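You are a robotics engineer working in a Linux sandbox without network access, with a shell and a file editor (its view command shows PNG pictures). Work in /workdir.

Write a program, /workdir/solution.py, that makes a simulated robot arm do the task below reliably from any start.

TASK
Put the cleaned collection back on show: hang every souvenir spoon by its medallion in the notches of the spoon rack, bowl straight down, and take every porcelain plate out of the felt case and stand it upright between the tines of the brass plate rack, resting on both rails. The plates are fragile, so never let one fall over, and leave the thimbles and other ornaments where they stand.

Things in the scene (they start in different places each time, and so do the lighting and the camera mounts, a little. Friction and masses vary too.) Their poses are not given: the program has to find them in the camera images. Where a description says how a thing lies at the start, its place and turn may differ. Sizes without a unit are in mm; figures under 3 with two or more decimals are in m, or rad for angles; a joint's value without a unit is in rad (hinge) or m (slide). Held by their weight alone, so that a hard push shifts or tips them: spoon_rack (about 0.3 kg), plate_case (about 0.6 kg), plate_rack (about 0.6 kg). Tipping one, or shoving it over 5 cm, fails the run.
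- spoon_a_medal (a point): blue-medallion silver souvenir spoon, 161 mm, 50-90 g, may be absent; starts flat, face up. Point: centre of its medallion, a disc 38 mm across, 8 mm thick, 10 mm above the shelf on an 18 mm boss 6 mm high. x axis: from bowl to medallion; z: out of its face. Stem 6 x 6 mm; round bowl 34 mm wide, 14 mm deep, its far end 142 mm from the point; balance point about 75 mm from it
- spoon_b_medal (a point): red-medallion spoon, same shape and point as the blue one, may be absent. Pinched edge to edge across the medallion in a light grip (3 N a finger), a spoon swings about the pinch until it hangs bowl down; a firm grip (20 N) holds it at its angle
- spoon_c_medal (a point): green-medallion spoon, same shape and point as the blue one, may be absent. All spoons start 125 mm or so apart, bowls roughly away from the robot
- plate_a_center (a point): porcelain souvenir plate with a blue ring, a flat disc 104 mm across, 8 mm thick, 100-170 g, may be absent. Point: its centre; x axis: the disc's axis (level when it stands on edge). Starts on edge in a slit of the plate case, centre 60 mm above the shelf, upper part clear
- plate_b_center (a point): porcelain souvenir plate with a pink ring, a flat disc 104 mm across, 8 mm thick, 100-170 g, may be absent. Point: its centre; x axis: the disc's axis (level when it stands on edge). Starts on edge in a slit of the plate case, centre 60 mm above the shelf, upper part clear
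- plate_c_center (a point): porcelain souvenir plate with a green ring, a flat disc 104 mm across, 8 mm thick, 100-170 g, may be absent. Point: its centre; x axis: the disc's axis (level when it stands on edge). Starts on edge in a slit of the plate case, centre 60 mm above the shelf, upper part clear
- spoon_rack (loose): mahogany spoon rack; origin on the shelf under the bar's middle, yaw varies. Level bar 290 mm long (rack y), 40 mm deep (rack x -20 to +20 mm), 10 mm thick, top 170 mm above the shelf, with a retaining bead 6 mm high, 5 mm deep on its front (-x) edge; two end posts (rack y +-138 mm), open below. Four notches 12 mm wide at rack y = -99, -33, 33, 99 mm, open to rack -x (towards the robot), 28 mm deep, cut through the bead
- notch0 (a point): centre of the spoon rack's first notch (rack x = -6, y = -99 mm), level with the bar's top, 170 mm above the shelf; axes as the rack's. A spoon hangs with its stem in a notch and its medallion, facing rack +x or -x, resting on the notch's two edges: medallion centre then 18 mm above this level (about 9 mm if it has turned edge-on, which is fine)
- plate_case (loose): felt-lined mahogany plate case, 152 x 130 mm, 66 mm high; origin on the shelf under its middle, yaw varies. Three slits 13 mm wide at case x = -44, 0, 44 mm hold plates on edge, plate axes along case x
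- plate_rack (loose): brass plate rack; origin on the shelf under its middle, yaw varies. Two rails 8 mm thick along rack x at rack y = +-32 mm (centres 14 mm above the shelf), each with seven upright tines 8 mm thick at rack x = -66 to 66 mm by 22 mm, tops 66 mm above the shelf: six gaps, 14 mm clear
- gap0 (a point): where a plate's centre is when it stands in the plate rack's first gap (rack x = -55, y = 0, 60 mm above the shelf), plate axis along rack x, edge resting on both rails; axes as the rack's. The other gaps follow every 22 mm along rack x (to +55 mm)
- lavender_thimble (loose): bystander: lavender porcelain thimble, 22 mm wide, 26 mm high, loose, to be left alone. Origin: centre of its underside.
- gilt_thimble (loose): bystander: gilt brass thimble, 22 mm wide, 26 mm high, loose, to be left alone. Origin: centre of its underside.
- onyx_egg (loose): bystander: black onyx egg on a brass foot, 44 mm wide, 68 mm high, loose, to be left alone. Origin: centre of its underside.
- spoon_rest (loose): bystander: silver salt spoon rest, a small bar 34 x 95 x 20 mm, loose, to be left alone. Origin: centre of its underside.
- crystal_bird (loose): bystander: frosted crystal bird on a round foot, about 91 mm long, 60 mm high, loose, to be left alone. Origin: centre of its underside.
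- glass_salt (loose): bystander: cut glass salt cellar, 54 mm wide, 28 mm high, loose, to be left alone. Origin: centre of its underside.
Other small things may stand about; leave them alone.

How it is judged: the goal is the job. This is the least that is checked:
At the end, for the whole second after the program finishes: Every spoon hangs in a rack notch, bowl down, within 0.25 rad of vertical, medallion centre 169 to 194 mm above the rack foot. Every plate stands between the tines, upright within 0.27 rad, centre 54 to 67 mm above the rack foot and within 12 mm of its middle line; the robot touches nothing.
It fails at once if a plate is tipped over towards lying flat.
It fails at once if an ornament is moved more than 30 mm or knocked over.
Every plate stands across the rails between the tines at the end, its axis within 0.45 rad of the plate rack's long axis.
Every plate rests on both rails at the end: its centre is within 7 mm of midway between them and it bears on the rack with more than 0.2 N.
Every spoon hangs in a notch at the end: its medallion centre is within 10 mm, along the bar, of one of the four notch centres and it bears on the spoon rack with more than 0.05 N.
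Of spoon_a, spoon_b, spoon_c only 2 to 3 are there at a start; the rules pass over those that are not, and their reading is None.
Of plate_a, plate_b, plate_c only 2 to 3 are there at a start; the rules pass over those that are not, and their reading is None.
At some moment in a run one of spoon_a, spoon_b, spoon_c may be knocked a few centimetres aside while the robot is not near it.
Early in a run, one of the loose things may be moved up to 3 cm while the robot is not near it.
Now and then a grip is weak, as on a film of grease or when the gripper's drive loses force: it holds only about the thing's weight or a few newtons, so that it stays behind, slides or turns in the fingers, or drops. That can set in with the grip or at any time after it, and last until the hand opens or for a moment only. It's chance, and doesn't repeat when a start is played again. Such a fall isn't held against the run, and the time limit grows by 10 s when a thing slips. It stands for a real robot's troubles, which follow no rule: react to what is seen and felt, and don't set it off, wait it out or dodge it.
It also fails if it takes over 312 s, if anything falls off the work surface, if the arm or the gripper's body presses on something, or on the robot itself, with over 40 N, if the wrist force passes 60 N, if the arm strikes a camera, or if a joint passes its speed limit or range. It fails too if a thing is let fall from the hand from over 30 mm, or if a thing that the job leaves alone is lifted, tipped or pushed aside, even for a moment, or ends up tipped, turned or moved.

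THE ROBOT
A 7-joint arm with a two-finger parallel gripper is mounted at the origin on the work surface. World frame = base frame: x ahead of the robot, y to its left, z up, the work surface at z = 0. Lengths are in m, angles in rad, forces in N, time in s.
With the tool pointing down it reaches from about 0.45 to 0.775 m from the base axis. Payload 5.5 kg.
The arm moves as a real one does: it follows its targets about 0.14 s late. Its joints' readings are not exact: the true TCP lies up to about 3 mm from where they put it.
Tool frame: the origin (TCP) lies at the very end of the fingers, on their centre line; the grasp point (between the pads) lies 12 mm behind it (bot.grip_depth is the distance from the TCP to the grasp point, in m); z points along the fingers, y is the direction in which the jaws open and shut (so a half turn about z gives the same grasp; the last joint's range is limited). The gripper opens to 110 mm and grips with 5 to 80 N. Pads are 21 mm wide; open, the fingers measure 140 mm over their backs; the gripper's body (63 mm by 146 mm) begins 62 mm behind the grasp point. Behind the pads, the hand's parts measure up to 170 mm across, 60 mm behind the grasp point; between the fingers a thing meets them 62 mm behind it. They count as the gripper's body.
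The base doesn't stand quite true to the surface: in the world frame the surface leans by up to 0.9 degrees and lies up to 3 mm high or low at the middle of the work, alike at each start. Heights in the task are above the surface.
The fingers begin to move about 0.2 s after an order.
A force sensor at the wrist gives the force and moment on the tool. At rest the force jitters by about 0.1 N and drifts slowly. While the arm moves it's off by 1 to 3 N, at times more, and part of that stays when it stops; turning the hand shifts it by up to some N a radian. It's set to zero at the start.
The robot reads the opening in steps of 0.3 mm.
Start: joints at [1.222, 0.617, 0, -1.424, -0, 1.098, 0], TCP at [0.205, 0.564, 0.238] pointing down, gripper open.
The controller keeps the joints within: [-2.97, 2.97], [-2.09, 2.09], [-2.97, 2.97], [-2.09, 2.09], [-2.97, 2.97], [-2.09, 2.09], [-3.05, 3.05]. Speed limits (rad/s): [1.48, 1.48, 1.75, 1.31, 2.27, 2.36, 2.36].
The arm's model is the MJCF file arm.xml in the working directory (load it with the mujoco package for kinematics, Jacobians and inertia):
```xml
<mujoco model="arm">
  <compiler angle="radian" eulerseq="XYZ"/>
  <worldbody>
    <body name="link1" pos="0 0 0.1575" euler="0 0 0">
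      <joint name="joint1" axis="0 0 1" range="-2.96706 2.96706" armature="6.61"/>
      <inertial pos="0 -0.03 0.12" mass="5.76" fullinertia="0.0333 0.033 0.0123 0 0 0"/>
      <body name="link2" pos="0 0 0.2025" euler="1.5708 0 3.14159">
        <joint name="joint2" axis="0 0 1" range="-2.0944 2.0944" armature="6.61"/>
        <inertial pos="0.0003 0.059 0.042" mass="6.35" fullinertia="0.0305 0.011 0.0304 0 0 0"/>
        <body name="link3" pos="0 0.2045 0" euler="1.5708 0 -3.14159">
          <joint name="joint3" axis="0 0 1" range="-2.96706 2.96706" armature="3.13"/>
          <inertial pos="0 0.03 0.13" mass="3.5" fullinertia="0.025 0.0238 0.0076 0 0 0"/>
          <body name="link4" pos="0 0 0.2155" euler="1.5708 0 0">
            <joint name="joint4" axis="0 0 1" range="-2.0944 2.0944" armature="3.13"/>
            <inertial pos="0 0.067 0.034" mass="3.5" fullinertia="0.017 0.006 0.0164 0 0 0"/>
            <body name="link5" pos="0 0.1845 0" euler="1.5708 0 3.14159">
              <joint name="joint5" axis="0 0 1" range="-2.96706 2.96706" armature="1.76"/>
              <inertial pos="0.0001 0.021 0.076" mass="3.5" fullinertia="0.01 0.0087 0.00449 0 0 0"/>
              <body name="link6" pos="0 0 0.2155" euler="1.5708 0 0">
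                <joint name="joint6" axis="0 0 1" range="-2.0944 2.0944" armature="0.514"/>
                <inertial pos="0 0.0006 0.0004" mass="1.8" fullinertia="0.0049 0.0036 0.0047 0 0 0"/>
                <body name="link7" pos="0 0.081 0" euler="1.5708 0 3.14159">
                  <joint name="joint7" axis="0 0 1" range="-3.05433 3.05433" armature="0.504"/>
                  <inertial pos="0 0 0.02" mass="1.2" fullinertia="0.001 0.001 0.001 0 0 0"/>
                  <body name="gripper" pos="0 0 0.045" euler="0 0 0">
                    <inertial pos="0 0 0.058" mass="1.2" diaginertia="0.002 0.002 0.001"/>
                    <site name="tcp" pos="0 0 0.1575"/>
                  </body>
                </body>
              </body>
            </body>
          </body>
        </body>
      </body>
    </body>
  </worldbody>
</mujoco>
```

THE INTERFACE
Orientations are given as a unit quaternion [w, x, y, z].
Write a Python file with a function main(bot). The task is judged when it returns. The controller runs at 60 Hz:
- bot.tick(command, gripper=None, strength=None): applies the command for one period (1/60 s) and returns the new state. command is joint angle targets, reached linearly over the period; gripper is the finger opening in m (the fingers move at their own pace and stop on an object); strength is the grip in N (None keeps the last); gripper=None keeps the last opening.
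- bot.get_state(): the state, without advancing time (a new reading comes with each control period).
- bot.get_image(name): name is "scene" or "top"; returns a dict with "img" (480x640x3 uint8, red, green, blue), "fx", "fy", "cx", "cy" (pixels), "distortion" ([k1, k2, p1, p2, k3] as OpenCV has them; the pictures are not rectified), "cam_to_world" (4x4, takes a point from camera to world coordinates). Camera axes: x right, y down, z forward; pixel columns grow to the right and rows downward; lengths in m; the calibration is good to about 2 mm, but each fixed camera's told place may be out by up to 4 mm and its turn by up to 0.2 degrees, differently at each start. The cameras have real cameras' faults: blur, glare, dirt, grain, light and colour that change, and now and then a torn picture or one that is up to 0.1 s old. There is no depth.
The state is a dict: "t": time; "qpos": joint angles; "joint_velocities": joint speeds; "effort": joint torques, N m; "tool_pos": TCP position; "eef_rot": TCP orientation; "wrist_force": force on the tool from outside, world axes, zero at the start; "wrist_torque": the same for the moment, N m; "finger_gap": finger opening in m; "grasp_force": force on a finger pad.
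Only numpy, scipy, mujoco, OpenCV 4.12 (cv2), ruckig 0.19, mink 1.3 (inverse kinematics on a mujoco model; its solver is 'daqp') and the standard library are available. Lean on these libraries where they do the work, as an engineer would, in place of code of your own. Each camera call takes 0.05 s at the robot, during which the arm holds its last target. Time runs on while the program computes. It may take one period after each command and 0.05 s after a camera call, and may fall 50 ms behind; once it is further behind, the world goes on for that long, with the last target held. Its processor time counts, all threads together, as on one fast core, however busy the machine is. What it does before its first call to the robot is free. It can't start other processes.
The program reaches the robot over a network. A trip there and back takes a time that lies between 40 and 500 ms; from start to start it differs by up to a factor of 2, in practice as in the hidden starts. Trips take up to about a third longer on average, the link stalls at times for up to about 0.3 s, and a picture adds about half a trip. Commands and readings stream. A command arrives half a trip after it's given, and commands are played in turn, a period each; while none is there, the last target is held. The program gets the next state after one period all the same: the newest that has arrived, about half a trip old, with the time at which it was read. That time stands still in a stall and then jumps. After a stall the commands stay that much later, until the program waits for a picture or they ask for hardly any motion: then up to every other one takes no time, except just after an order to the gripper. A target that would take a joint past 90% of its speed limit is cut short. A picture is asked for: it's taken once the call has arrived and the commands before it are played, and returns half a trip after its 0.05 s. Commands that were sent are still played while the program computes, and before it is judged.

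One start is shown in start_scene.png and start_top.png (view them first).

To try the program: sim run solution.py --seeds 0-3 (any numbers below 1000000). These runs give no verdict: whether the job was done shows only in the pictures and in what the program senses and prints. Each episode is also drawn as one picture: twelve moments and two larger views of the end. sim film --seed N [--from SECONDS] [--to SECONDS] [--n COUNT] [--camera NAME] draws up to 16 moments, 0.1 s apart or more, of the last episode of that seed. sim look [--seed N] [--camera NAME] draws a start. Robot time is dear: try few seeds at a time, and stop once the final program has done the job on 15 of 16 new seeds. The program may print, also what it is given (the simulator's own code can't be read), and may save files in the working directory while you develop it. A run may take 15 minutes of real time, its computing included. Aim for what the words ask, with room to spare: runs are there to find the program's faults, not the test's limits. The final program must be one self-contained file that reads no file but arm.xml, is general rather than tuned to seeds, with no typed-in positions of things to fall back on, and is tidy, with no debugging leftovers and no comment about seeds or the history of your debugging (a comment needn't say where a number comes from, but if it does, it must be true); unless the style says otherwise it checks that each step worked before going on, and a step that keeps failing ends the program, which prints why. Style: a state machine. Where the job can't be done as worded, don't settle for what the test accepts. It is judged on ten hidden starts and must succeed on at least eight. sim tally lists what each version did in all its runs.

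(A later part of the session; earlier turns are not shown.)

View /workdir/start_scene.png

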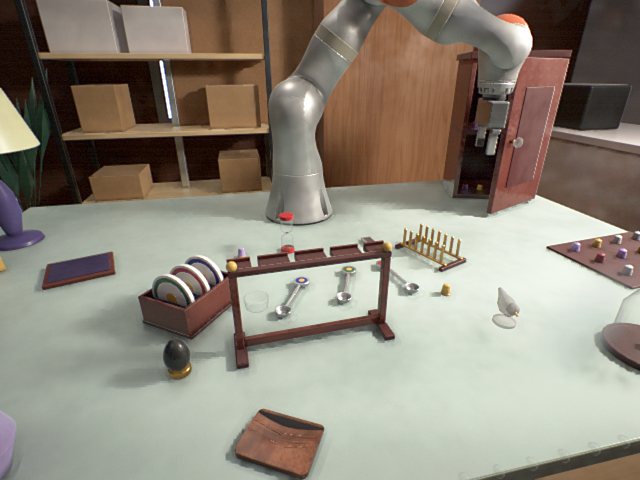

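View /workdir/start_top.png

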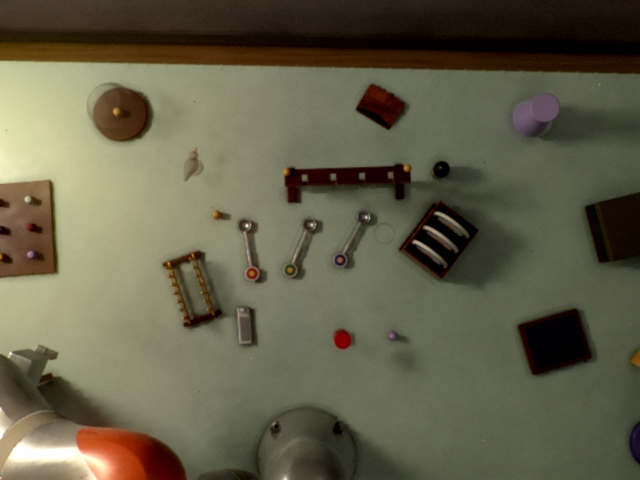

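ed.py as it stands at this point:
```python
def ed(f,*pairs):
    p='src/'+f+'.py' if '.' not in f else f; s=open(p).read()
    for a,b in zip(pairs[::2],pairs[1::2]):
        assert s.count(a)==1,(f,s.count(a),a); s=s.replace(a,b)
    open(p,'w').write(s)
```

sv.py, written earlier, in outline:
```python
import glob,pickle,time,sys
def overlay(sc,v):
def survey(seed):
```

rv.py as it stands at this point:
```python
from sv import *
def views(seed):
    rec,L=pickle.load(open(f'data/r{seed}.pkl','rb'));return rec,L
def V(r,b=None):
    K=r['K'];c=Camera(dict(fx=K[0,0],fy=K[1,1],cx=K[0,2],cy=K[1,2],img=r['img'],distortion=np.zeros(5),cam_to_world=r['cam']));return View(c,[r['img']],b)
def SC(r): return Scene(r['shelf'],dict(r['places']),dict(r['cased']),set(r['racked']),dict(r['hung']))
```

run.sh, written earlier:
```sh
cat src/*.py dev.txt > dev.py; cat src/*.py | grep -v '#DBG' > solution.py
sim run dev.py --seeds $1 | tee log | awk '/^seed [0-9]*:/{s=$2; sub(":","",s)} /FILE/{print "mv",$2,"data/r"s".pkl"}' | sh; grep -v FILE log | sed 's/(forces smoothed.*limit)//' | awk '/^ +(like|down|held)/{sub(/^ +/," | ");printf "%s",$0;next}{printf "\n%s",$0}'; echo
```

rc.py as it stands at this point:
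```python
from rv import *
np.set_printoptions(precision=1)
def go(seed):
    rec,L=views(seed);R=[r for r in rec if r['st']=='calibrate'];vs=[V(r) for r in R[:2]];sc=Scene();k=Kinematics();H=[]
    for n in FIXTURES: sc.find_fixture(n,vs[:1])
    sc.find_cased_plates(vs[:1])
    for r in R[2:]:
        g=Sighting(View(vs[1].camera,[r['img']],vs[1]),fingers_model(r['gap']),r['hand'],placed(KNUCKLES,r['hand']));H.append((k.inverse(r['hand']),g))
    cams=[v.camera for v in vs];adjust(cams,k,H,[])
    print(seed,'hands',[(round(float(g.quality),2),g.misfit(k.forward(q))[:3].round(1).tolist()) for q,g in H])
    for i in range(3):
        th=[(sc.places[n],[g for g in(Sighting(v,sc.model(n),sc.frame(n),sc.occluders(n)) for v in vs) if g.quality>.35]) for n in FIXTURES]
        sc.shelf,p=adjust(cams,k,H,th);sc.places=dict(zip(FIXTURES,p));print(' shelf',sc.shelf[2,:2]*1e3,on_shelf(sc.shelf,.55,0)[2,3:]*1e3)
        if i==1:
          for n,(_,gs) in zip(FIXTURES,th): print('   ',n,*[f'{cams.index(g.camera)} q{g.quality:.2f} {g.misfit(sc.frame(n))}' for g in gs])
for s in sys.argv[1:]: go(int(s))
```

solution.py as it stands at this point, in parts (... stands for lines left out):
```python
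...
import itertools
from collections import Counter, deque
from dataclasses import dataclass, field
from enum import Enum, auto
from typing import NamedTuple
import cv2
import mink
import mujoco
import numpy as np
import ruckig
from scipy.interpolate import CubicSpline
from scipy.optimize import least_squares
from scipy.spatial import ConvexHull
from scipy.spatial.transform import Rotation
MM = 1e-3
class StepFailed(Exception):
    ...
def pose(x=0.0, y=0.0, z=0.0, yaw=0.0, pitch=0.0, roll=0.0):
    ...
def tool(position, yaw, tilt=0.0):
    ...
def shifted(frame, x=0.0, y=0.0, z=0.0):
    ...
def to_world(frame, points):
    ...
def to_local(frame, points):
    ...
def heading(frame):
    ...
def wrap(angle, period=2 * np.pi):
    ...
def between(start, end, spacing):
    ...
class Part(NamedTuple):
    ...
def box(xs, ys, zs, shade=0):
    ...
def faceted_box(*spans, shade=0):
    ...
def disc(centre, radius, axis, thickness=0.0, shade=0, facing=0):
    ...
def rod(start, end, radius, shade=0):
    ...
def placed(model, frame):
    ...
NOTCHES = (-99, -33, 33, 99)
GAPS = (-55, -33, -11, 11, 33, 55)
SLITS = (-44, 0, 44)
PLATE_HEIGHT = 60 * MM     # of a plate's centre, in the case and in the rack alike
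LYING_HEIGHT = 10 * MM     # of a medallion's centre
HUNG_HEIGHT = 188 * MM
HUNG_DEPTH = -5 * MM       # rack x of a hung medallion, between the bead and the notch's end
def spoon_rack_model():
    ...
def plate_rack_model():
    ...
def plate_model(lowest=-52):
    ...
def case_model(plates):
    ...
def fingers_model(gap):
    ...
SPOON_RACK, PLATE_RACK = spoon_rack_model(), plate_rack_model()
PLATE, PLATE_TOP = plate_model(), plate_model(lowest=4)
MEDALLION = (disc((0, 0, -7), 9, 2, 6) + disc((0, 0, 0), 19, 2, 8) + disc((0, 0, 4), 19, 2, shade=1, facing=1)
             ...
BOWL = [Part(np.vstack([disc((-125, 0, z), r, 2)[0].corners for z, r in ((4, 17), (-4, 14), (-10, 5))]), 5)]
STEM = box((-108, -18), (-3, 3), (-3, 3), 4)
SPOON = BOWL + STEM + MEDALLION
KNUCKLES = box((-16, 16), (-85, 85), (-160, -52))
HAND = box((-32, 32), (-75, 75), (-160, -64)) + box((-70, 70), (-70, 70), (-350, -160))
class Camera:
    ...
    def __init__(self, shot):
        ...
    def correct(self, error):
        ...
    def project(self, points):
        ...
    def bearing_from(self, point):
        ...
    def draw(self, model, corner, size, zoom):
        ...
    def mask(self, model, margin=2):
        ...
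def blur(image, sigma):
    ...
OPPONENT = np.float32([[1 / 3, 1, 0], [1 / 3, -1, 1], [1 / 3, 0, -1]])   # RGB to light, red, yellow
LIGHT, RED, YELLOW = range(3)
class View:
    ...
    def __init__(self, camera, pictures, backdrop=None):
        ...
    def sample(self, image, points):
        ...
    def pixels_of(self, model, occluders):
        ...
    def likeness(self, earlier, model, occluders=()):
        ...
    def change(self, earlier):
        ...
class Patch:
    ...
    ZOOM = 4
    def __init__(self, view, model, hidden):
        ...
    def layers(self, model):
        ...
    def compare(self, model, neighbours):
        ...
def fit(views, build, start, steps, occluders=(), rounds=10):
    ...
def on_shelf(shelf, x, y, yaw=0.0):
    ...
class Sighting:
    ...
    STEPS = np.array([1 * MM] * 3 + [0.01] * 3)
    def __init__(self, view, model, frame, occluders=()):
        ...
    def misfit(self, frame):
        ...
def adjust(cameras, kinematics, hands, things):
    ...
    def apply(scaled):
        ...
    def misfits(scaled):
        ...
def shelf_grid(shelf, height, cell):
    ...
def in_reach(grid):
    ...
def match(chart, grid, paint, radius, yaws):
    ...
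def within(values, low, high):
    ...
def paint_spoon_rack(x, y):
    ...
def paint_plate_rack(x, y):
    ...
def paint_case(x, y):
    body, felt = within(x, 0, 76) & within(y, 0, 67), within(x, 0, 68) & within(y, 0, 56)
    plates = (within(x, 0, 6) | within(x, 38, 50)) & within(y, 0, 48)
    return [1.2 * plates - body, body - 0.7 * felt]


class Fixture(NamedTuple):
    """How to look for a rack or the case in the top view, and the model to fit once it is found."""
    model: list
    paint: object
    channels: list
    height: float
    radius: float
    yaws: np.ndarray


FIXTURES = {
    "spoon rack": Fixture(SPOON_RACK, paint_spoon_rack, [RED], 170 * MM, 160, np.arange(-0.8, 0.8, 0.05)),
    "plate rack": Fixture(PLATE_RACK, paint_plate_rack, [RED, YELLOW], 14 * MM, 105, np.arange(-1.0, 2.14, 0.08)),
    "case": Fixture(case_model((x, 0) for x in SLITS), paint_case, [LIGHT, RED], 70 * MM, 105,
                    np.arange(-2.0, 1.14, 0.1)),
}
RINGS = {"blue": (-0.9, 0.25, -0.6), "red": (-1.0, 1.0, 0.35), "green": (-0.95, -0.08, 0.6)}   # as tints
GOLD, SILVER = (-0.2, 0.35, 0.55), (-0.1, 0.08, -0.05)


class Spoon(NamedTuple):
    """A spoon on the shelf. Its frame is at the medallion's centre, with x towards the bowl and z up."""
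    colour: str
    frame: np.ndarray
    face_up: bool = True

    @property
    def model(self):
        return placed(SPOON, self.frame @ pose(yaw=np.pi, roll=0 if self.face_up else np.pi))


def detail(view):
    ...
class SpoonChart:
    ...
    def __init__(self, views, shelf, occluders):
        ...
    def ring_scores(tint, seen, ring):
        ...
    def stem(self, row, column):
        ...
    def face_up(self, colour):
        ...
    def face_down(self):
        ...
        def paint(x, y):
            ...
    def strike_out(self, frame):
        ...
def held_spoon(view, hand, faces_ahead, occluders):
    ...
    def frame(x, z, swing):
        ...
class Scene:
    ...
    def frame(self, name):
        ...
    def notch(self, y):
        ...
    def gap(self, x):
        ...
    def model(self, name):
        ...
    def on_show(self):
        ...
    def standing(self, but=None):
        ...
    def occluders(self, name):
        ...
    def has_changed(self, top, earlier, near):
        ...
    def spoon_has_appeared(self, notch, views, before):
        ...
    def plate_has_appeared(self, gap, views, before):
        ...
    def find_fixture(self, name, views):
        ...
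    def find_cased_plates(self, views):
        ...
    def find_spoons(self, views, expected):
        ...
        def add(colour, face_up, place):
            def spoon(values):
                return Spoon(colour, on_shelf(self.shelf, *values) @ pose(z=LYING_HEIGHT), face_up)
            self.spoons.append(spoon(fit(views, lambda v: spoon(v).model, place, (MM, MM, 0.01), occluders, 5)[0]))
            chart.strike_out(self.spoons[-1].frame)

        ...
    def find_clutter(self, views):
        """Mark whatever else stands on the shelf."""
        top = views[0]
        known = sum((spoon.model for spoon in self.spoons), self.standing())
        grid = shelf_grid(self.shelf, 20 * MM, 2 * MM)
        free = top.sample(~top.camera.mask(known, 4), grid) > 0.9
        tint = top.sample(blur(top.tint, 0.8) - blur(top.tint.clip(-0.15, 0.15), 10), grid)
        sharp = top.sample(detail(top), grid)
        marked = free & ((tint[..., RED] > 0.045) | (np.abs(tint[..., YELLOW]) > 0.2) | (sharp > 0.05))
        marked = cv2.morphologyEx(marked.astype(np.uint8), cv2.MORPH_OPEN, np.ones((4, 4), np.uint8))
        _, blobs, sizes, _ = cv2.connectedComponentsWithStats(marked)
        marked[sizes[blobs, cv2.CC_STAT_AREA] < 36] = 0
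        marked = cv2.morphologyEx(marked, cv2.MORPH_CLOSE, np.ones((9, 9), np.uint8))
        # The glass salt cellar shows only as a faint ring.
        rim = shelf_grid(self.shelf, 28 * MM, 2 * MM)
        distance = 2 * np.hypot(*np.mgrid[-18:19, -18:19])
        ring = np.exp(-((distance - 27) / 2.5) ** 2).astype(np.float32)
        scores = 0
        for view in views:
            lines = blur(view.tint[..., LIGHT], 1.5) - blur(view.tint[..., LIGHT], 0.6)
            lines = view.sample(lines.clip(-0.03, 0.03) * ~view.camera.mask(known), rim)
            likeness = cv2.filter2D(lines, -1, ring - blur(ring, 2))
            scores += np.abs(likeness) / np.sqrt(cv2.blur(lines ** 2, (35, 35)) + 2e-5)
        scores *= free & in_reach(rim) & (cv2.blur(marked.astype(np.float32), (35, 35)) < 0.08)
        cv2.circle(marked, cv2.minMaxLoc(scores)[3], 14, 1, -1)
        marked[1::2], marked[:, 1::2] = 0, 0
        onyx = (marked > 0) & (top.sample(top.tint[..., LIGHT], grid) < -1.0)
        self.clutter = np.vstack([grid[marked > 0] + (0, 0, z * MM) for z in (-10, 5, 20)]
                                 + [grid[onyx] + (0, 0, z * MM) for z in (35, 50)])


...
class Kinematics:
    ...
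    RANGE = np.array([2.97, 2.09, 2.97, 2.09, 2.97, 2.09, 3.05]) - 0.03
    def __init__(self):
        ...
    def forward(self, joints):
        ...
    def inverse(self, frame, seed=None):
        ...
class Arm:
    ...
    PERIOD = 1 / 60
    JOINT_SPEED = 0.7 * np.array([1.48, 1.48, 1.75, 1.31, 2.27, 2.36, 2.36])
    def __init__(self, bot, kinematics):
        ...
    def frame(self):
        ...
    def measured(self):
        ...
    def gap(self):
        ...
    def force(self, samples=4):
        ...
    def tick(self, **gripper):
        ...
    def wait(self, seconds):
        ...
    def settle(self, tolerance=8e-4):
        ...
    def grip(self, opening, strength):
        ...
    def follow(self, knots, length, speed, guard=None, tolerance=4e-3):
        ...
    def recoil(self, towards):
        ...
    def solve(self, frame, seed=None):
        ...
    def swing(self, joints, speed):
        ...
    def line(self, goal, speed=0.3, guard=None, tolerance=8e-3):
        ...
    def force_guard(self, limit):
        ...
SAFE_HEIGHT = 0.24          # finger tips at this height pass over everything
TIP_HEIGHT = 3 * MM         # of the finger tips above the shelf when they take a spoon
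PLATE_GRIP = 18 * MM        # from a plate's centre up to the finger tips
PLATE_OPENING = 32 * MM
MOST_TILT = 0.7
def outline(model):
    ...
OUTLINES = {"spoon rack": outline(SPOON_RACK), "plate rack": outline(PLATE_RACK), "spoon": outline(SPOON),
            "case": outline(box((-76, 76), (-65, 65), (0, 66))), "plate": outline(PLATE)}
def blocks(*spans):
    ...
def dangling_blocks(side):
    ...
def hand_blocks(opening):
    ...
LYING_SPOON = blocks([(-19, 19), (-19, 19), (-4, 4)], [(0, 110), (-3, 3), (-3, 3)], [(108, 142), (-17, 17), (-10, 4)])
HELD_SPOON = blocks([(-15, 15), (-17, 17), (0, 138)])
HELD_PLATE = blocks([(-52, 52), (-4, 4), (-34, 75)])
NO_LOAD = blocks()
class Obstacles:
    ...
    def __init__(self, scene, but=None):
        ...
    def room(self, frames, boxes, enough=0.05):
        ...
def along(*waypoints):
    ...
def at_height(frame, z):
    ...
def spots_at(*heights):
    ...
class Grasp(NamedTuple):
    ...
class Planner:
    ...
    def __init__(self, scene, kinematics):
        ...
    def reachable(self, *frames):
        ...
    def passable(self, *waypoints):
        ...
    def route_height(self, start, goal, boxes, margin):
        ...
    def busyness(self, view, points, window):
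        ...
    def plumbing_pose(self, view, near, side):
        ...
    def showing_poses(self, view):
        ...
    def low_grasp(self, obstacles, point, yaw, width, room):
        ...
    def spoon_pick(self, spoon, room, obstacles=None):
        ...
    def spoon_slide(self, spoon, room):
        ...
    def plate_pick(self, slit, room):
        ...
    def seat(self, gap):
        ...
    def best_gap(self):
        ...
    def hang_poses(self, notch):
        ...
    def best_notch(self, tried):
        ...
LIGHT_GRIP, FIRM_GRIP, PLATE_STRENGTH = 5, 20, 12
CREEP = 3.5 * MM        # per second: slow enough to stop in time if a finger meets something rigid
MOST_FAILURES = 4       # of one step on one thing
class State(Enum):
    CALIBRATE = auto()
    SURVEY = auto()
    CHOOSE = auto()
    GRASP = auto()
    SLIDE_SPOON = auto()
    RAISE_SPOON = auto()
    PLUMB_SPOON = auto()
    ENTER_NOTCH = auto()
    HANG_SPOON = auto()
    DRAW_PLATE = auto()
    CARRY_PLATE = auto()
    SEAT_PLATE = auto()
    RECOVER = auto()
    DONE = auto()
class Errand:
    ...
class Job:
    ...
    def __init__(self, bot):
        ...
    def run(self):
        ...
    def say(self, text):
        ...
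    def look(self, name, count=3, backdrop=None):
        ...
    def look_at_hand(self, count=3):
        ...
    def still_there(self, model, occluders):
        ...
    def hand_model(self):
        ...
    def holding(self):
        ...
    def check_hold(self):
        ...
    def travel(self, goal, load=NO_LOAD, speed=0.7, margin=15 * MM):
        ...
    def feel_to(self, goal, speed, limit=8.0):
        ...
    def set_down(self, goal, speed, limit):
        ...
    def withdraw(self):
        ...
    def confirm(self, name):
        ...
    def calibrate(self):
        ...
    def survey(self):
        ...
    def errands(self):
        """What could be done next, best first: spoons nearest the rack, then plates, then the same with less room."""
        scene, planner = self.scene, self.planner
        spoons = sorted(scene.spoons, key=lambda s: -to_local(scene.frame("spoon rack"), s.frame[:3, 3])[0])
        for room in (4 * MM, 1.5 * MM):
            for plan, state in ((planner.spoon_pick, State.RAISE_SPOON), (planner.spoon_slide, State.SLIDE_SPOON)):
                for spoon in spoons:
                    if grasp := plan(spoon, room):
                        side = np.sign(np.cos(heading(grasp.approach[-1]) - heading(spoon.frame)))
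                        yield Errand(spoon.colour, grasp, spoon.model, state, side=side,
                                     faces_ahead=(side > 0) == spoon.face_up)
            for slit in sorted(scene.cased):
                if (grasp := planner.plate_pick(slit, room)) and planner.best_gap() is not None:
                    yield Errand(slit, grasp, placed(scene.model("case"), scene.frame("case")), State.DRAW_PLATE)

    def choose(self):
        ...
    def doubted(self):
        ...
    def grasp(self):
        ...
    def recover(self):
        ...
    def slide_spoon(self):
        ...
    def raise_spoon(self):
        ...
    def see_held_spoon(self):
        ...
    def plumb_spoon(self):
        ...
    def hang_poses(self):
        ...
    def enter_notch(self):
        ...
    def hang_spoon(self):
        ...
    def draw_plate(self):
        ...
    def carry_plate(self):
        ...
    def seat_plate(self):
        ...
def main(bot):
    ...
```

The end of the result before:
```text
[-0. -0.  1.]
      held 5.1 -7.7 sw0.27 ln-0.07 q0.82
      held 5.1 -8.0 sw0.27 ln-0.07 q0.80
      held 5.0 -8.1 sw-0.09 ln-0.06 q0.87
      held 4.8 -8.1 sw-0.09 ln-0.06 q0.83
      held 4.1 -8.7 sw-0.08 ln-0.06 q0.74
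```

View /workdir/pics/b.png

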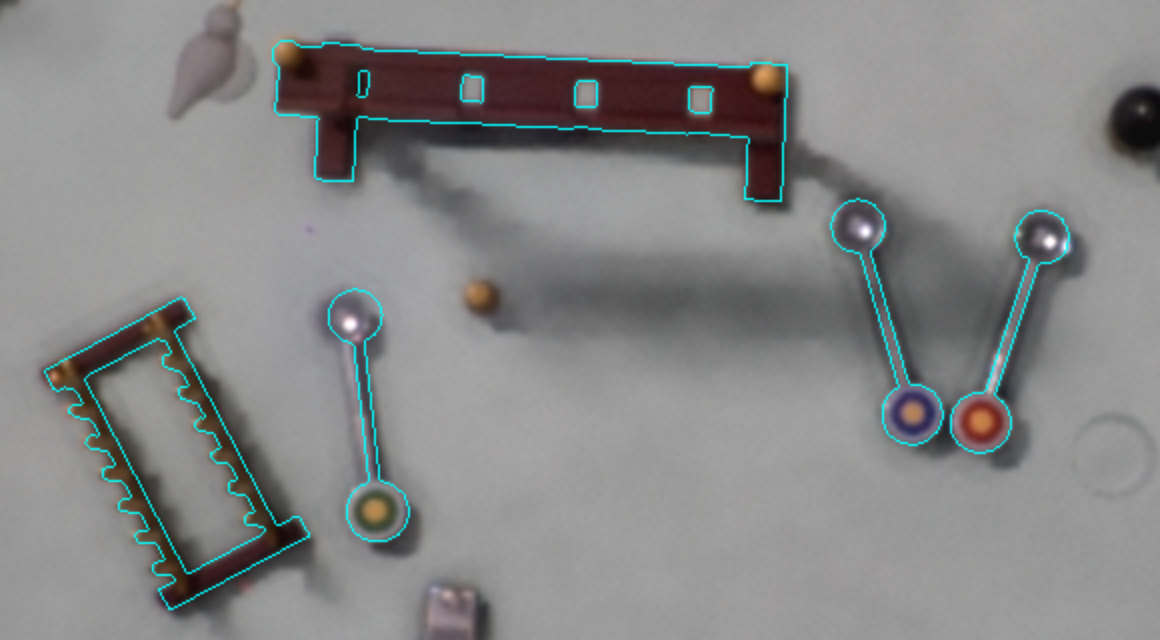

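```bash
cd /workdir; export OMP_NUM_THREADS=1 OPENBLAS_NUM_THREADS=1; python - <<'E'
from ed import ed
ed('40_survey','''            def spoon(values):
                return Spoon(colour, on_shelf(self.shelf, *values) @ pose(z=LYING_HEIGHT), face_up)
            self.spoons.append(spoon(fit(views, lambda v: spoon(v).model, place, (MM, MM, 0.01), occluders, 5)[0]))
''','''            def spoon(*values):
                return Spoon(colour, on_shelf(self.shelf, *values) @ pose(z=LYING_HEIGHT), face_up)
            # The stem is left out, being too like its own shadow.
            spot, _ = fit(views, lambda v: spoon(*v, place[2]).model(MEDALLION), place[:2], (MM, MM), occluders, 5)
            yaw, _ = fit(views, lambda v: spoon(*spot, *v).model(BOWL), place[2:], [0.01], occluders, 5)
            self.spoons.append(spoon(*spot, *yaw))
''','''    @property
    def model(self):
        return placed(SPOON,''','''    def model(self, parts=SPOON):
        return placed(parts,''','(spoon.model for','(spoon.model() for')
ed('70_job','spoon.model,','spoon.model(),')
ed('dev.txt',"print('      like %.2f'%r)","r<.85 and print('      like %.2f'%r)")
ed('rc.py',"View(vs[1].camera,[r['img']],vs[1])","View(vs[r['n']=='scene'].camera,[r['img']],vs[r['n']=='scene'])","placed(KNUCKLES,","placed(KNUCKLES+HAND,")
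E
python - <<'E'
from sv import *
for s in (5,8,23):
    sc,V=survey(s);k=Kinematics()
    for f in Planner(sc,k).overhead_showing_poses(V[0]):print(f[:3,3],f[:3,2],k.inverse(f))
E
sh run.sh 5,8,43; python rc.py 5 8 43
```

```text
5 [1.2 1.1 1.  0.5 0.1] [[-45, -1], [-1, 0], [44, 1]] {'red': 0.94, 'blue': 0.92, 'green': 0.91, 'salt': (135.07, array([ 0.5 , -0.25]))}
[ 0.561 -0.512  0.26 ] [ 0.431  0.471 -0.77 ] [-0.974  1.157  0.    -0.541  0.671  1.62  -1.832]
[0.575 0.203 0.26 ] [-0.3    0.849 -0.434] [-0.057  0.922  0.    -1.264  0.982  1.605 -2.288]
[0.467 0.393 0.26 ] [-0.608  0.722 -0.329] [ 0.286  0.976  0.    -1.245  1.054  1.674 -2.319]
8 [1.2 0.8 1.  0.5 0.1] [[-45, 0], [-1, 2], [43, 2]] {'red': 0.93, 'green': 0.93, 'blue': 0.93, 'salt': (106.47, array([ 0.61, -0.2 ]))}
[ 0.579 -0.316  0.26 ] [ 0.347  0.636 -0.689] [-0.802  0.895  0.    -1.106  0.768  1.478 -2.084]
[0.701 0.113 0.26 ] [-0.14   0.865 -0.482] [-0.177  1.126  0.    -0.814  0.981  1.667 -2.056]
[0.369 0.275 0.26 ] [-0.549  0.737 -0.395] [ 0.125  0.707  0.    -1.741  0.927  1.557 -2.551]
23 [1.2 0.9 1.  0.5 0.1] [[-45, 0], [0, 1], [42, 0]] {'red': 0.95, 'blue': 0.92, 'green': 0.91, 'salt': (142.21, array([ 0.69, -0.31]))}
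[ 0.414 -0.378  0.26 ] [ 0.471  0.516 -0.716] [-1.08   0.677  0.    -1.49   0.739  1.36  -2.218]
[0.693 0.155 0.26 ] [-0.194  0.867 -0.46 ] [-0.121  1.137  0.    -0.809  1.001  1.679 -2.061]
[0.529 0.394 0.26 ] [-0.564  0.758 -0.328] [ 0.255  1.076  0.    -1.037  1.083  1.706 -2.213]

seed 5: ran (215.59 s, 14.42 s of it while the program computed)
  peaks : {'wrist_N': 11.08, 'joint_speed': 0.7}
  printed:
       shelf [-6.88  7.66  3.53] [-0.72 -0.11 -0.77  0.54  0.16 -0.35  0.  ]
       35 {'red': 0.94, 'blue': 0.94, 'green': 0.9} [[-45, -2], [0, 1], [44, 0]] [705.4 105.9 -62.3 506.4 345.  479.3] ('green', 'RAISE_SPOON') | held 2.7 -5.9 sw0.27 ln-0.01 q0.82 | held 3.1 -6.0 sw0.08 ln-0.00 q0.87 | like 0.74 | held 1.0 -6.8 sw0.07 ln-0.00 q0.70 | down at 5.4 peak 8.8
     67.4 s  the green spoon hangs in the notch at -33 mm
       67 {'app': [0.226, 0.134], 'red': 0.95, 'blue': 0.94} [[-45, -2], [0, 1], [44, 0]] [705.4 105.9 -62.3 506.4 345.  479.3] ('blue', 'SLIDE_SPOON')
     81.1 s  slid the blue spoon to where it has more room
       83 {'red': 0.94, 'blue': 0.94} [[-45, -2], [0, 1], [44, 0]] [705.4 105.9 -62.3 506.4 345.  479.3] ('blue', 'RAISE_SPOON') | held 2.4 -5.7 sw0.45 ln0.00 q0.75 | held 2.9 -6.1 sw0.01 ln-0.01 q0.85 | like 0.71 | held 1.7 -6.4 sw0.01 ln-0.01 q0.75 | down at 5.5 peak 9.3
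    113.6 s  the blue spoon hangs in the notch at 33 mm
       114 {'app': [0.29, 0.167], 'red': 0.94} [[-45, -2], [0, 1], [44, 0]] [705.4 105.9 -62.3 506.4 345.  479.3] ('red', 'RAISE_SPOON') | held 2.2 -5.6 sw0.23 ln0.00 q0.84 | held 2.4 -6.1 sw0.08 ln0.00 q0.87 | like 0.74 | held 4.3 -4.1 sw0.08 ln-0.00 q0.67 | down at 5.5 peak 8.7
    143.0 s  the red spoon hangs in the notch at -99 mm
       143 {'app': [0.266, 0.139]} [[-45, -2], [0, 1], [44, 0]] [705.4 105.9 -62.4 506.4 345.  479.3] (-44, 'DRAW_PLATE') | like 0.73 | down at 16.2 peak 6.4
    164.9 s  a plate stands in the gap at 55 mm | like 0.83
       165 {'app': [0.411, 0.13]} [[0, 1], [44, 0]] [705.4 105.9 -62.4 506.6 344.8 478.9] (0, 'DRAW_PLATE') | like 0.67 | down at 16.9 peak 9.9
    187.3 s  a plate stands in the gap at -55 mm | like 0.72 | like 0.79
       187 {'app': [0.334, 0.145]} [[44, 0]] [705.4 105.9 -62.4 507.4 343.5 483. ] (44, 'DRAW_PLATE') | like 0.61 | like 0.68 | down at 16.6 peak 11.7
    211.6 s  a plate stands in the gap at 11 mm | like 0.75
       212 {'app': [0.366, 0.198]} [] [705.4 105.9 -62.4 507.6 343.6 487.7] None
    211.6 s  done: 3 spoons hang and 3 plates stand
seed 8: stopped at 132.15 s: the program stopped with an error, or used up its computing time (132.15 s, 10.44 s of it while the program computed)
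  peaks : {'wrist_N': 10.18, 'joint_speed': 0.7}
  printed:
    Traceback (most recent call last):
      File "/workdir/dev.py", line 1648, in main
        try:j.run()
            ~~~~~^^
      File "/workdir/dev.py", line 1268, in run
        state = getattr(self, state.name.lower())()
      File "/workdir/dev.py", line 1635, in f
        s.cur=n;t=s.arm.state['t'];r=getattr(Job,n)(s)
                                     ~~~~~~~~~~~~~~^^^
      File "/workdir/dev.py", line 1445, in choose
        if not self.doubted() and all(scene.has_changed(self.look("top", n), self.views[0], near) for n in (1, 3)):
                                  ~~~^^^^^^^^^^^^^^^^^^^^^^^^^^^^^^^^^^^^^^^^^^^^^^^^^^^^^^^^^^^^^^^^^^^^^^^^^^^^^
      File "/workdir/dev.py", line 1445, in <genexpr>
        if not self.doubted() and all(scene.has_changed(self.look("top", n), self.views[0], near) for n in (1, 3)):
                                      ~~~~~~~~~~~~~~~~~^^^^^^^^^^^^^^^^^^^^^^^^^^^^^^^^^^^^^^^^^^
      File "/workdir/dev.py", line 630, in has_changed
        return (change[np.linalg.norm(grid - near, axis=2) < 0.12].max() > 0.17
                ~~~~~~~~~~~~~~~~~~~~~~~~~~~~~~~~~~~~~~~~~~~~~~~~~~~~~~^^
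    ValueError: zero-size array to reduction operation maximum which has no identity
       shelf [-0.25  6.2   0.23] [-0.91 -0.1  -1.57  2.31 -0.2  -0.7   0.  ]
       36 {'blue': 0.95, 'red': 0.92, 'green': 0.91} [[-45, 0], [-1, 1], [43, 2]] [605.6 103.8  66.8 419.6 243.6 729.4] ('green', 'SLIDE_SPOON')
     52.6 s  slid the green spoon to where it has more room | like 0.20
       54 {'blue': 0.95, 'green': 0.92, 'red': 0.9} [[-45, 0], [-1, 1], [43, 2]] [595.4 102.6 133.7 419.6 243.6 729.4] ('green', 'SLIDE_SPOON')
     67.5 s  slid the green spoon to where it has more room | like 0.19
       69 {'blue': 0.95, 'green': 0.93, 'red': 0.91} [[-45, 0], [-1, 1], [43, 2]] [586.  100.8 193.8 419.6 243.6 729.4] ('blue', 'RAISE_SPOON') | held 1.4 -6.8 sw0.28 ln0.00 q0.67 | held 1.5 -6.9 sw0.12 ln0.00 q0.77 | held 1.3 -6.4 sw0.12 ln0.01 q0.81 | down at 6.2 peak 6.6
     98.9 s  the blue spoon hangs in the notch at 33 mm
       99 {'app': [0.263, 0.228], 'green': 0.92, 'red': 0.92} [[-45, 0], [-1, 1], [43, 2]] [585.  100.8 190.9 419.6 243.6 729.4] ('red', 'RAISE_SPOON') | held 1.5 -6.3 sw0.18 ln0.01 q0.78 | held 1.6 -6.3 sw0.09 ln0.01 q0.81 | held 1.7 -6.1 sw0.09 ln0.01 q0.90 | down at 5.8 peak 10.2
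    129.4 s  the red spoon hangs in the notch at -33 mm
seed 43: stopped at 37.37 s: the program stopped with an error, or used up its computing time (37.37 s, 5.23 s of it while the program computed)
  peaks : {'wrist_N': 4.97, 'joint_speed': 0.7}
  printed:
    Traceback (most recent call last):
      File "/workdir/dev.py", line 1648, in main
        try:j.run()
            ~~~~~^^
      File "/workdir/dev.py", line 1268, in run
        state = getattr(self, state.name.lower())()
      File "/workdir/dev.py", line 1635, in f
        s.cur=n;t=s.arm.state['t'];r=getattr(Job,n)(s)
                                     ~~~~~~~~~~~~~~^^^
      File "/workdir/dev.py", line 1445, in choose
        if not self.doubted() and all(scene.has_changed(self.look("top", n), self.views[0], near) for n in (1, 3)):
                                  ~~~^^^^^^^^^^^^^^^^^^^^^^^^^^^^^^^^^^^^^^^^^^^^^^^^^^^^^^^^^^^^^^^^^^^^^^^^^^^^^
      File "/workdir/dev.py", line 1445, in <genexpr>
        if not self.doubted() and all(scene.has_changed(self.look("top", n), self.views[0], near) for n in (1, 3)):
                                      ~~~~~~~~~~~~~~~~~^^^^^^^^^^^^^^^^^^^^^^^^^^^^^^^^^^^^^^^^^^
      File "/workdir/dev.py", line 630, in has_changed
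        return (change[np.linalg.norm(grid - near, axis=2) < 0.12].max() > 0.17
                ~~~~~~~~~~~~~~~~~~~~~~~~~~~~~~~~~~~~~~~~~~~~~~~~~~~~~~^^
    ValueError: zero-size array to reduction operation maximum which has no identity
       shelf [-1.27  8.22  1.67] [-0.46 -1.18 -0.32  1.5   0.09 -0.36 -0.  ]
seed 5 drawn, picture: /workdir/pics/film_66_5.png
seed 8 drawn, picture: /workdir/pics/film_66_8.png
seed 43 drawn, picture: /workdir/pics/film_66_43.png
3 run
5 hands [(0.91, [-0.1, 0.1, 0.3]), (0.9, [-0.6, -0.0, 0.1]), (0.92, [0.2, -0.4, -0.2]), (0.86, [0.4, 0.1, -0.2]), (0.84, [-0.0, 0.6, 0.7]), (0.89, [-0.4, -0.3, -0.4]), (0.96, [-0.6, -0.8, 0.2]), (0.98, [-0.9, 1.1, -0.1]), (0.98, [-0.7, -0.4, 0.1])]
 shelf [-5.1  7.9] [0.1]
 shelf [-6.8  7.8] [0.2]
    spoon rack 0 q0.68 [-0.2 -0.2  0.9  0.6 -0.2  0.9] 1 q0.71 [ 0.1 -0.2  1.2 -0.6  0.7  1. ]
    plate rack 0 q0.62 [ 0.1  0.1  1.  -0.3 -1.1 -0. ] 1 q0.71 [ 0.7 -0.7 -1.1  0.3  0.4  0.3]
    case 0 q0.87 [-0.1 -0.4 -0.1 -0.2 -0.  -2.1] 1 q0.78 [ 0.5 -0.3  0.1  0.2  0.2 -2.1]
 shelf [-8.1  8. ] [0.1]
8 hands [(0.92, [-0.5, -0.2, 0.8]), (0.94, [-0.3, 0.1, -0.3]), (0.94, [-0.2, 0.1, -0.1]), (0.95, [-0.5, 0.5, -0.1]), (0.91, [-0.4, -0.4, 0.5]), (0.9, [-0.1, -0.1, -1.2]), (0.77, [0.4, 0.3, 0.8]), (0.93, [-0.2, -1.2, -0.8]), (0.95, [-0.2, 1.0, 0.5])]
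 shelf [-0.5  6.5] [0.4]
 shelf [-0.1  7.3] [0.4]
    spoon rack 0 q0.80 [0.1 0.4 0.4 0.4 0.1 0.8] 1 q0.70 [ 0.  -0.7 -0.  -0.3  0.9 -0.4]
    plate rack 0 q0.57 [ 0.1  0.3 -0.9  0.3 -2.5  0.2] 1 q0.81 [ 0.2  1.9  0.3 -0.5 -0.7  0.5]
    case 0 q0.86 [ 0.4 -0.2  0.2 -0.6 -0.4 -1.5] 1 q0.83 [ 0.1 -0.3  0.   0.6 -1.2 -1.3]
 shelf [-0.4  7.1] [0.5]
43 hands [(0.95, [-0.2, -0.3, 0.3]), (0.87, [0.2, 1.4, -0.1]), (0.91, [-0.5, 0.2, 1.0]), (0.94, [-0.6, -0.5, -0.6]), (0.95, [-0.0, 0.0, -0.2]), (0.95, [0.4, -0.3, -0.1]), (0.89, [-0.2, 0.3, 0.3]), (0.98, [-0.6, -0.3, 0.1]), (0.95, [-1.0, 0.4, -0.4])]
 shelf [-1.4  8.3] [1.4]
 shelf [-1.4  8.6] [1.3]
    spoon rack 0 q0.83 [0.2 0.5 0.4 0.5 0.1 1.2] 1 q0.73 [-0.1 -0.5  0.6 -0.6  1.1  1.2]
    plate rack 0 q0.58 [ 0.4 -0.2  0.   0.3 -1.9 -0.8] 1 q0.80 [ 0.5  0.2 -0.4 -0.5 -0.8  0.6]
    case 0 q0.82 [ 0.  -0.4  0.4 -0.3  0.5 -1.2] 1 q0.80 [ 0.7  0.1  0.   0.3 -0.6 -0.8]
 shelf [-1.3  8.9] [1.4]
```

```bash
cd /workdir; export OMP_NUM_THREADS=1 OPENBLAS_NUM_THREADS=1; python - <<'E'
from rv import *
np.set_printoptions(precision=1);o=[]
for seed,n in((8,3),(43,1)):
  rec,L=views(seed);I=[i for i,r in enumerate(rec) if r['st']=='survey'][::2]
  for i in I[:n]:
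    vs=[V(r) for r in rec[i:i+2]];sc=SC(rec[i+2]);sc.find_spoons(vs,set())
    for s in sc.spoons:
        p=to_local(sc.frame('spoon rack'),to_world(s.frame,[(0,0,0),(.125,0,0)]))*1e3
        if p[1,0]>0:
            print(seed,s.colour,p.ravel(),s.frame[:2,3]*1e3);c=[]
            for v,r in zip(vs,rec[i:i+2]):
                u,w=v.camera.project(to_world(s.frame,(.08,0,0))).astype(int);c.append(cv2.resize(np.uint8(np.clip(v.colour[w-30:w+30,u-28:u+28]@np.linalg.inv(OPPONENT)*170,0,255))[...,::-1],None,fx=8,fy=8,interpolation=cv2.INTER_CUBIC))
            o.append(np.vstack(c))
  if seed==8:print(L[(L[:,0]>46)&(L[:,0]<51.5)][::8]*[1,1e3,1e3,1e3,1,1,1,1e3,1])
cv2.imwrite('pics/b.png',np.hstack(o))
E
```

View /workdir/pics/b.png

```text
8 green [-72.9  58.8  10.   45.6  19.1  10. ] [529.  157.5]
8 green [-70.6  65.2  10.   44.8  17.2  10. ] [516.8 157.7]
8 green [-67.5  70.6  10.   43.8  13.7  10. ] [506.1 157.1]
[[ 46.  565.3 148.2  15.6  -1.    4.1  -1.   20.2   0. ]
 [ 46.1 565.5 148.2  15.2  -0.9   4.   -1.3  20.2   0. ]
 [ 46.3 565.7 148.1  14.9  -1.    4.2  -1.3  20.2   0. ]
 [ 46.4 565.7 148.1  14.8  -1.    4.1  -1.3  20.2   0. ]
 [ 46.5 566.  148.1  14.2  -1.3   4.1  -1.2  20.2   0. ]
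 [ 46.7 566.7 147.9  12.7  -0.9   4.4  -1.   20.2   0. ]
 [ 46.8 567.5 147.7  10.9  -0.9   4.3  -1.2  20.2   0. ]
 [ 46.9 568.3 147.4   9.1  -1.2   4.5  -1.5  20.2   0. ]
 [ 47.1 569.  147.3   7.6  -1.    3.9  -1.3  20.2   0. ]
 [ 47.2 569.2 147.2   7.2  -0.9   4.2  -1.4  20.2   0. ]
 [ 47.3 569.2 147.2   7.1  -0.9   4.3  -1.2  20.2   0. ]
 [ 47.5 569.2 147.2   7.1  -0.9   4.1  -1.2   9.3   0. ]
 [ 47.6 569.2 147.2   7.1  -1.2   3.8  -1.    5.9  20. ]
 [ 47.7 569.2 147.2   7.1  -1.2   4.1  -1.1   5.9  20. ]
 [ 47.9 569.2 147.2   7.1  -0.3   4.2  -1.6   5.9  20. ]
 [ 48.  567.8 147.1   7.1  -0.1   4.4  -2.6   5.9  20. ]
 [ 48.1 562.1 146.7   7.1  -0.3   4.2  -1.5   5.9  20. ]
 [ 48.3 558.  146.4   7.1  -0.9   4.   -1.1   5.9  20. ]
 [ 48.4 556.9 146.4   7.2  -0.2   4.   -0.4   5.9  20. ]
 [ 48.5 556.7 146.3   7.2  -0.1   4.4  -0.7   5.9  20. ]
 [ 48.7 556.7 146.3   7.2  -0.2   4.1  -0.6   5.9  20. ]
 [ 48.8 556.6 146.3   7.1  -1.2   4.1  -1.4  18.    0. ]
 [ 48.9 556.6 146.3   7.1  -1.    4.1  -1.6  19.8   0. ]
 [ 49.1 556.6 146.3   7.1  -0.9   4.   -1.4  19.8   0. ]
 [ 49.2 556.6 146.3   7.1  -0.9   4.   -1.5  20.2   0. ]
 [ 49.3 556.5 146.4   7.4  -0.6   4.2  -1.9  20.2   0. ]
 [ 49.5 554.8 146.8  11.2   0.1   4.1  -2.4  20.2   0. ]
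 [ 49.6 551.1 147.8  19.5  -1.2   4.   -1.1  20.2   0. ]
 [ 49.7 549.  148.4  24.2  -1.    4.3  -0.9  20.2   0. ]
 [ 49.9 548.5 148.5  25.1  -1.    4.1  -1.3  20.2   0. ]
 [ 50.  548.2 148.5  25.5  -0.9   4.   -1.7  20.2   0. ]
 [ 50.1 546.8 148.8  28.7  -0.4   3.9  -1.6  20.2   0. ]
 [ 50.3 545.5 149.2  32.6  -0.8   4.1  -2.4  20.2   0. ]
 [ 50.4 542.5 149.7  40.3  -0.9   4.3  -1.6  20.2   0. ]
 [ 50.5 538.4 150.6  52.2  -1.2   4.5  -1.4  20.2   0. ]
 [ 50.7 533.7 151.8  64.9  -1.2   3.9  -1.4  20.2   0. ]
 [ 50.8 529.2 153.   76.8  -0.9   3.9  -1.2  20.2   0. ]
 [ 50.9 524.1 154.4  90.3  -0.9   3.8  -1.4  20.2   0. ]
 [ 51.1 519.3 155.7 103.   -1.2   3.8  -0.9  20.2   0. ]
 [ 51.2 514.8 157.  115.   -0.9   4.3  -1.4  20.2   0. ]
 [ 51.3 510.  158.3 127.7  -0.9   3.8  -0.5  20.2   0. ]
 [ 51.5 504.9 159.7 141.3  -0.7   3.8  -0.1  20.2   0. ]]
43 red [-74.9   5.   10.   35.2 -54.2  10. ] [496.4  -6.1]
43 blue [-15.  226.5  10.  102.  270.4  10. ] [548.7 217.3]
```

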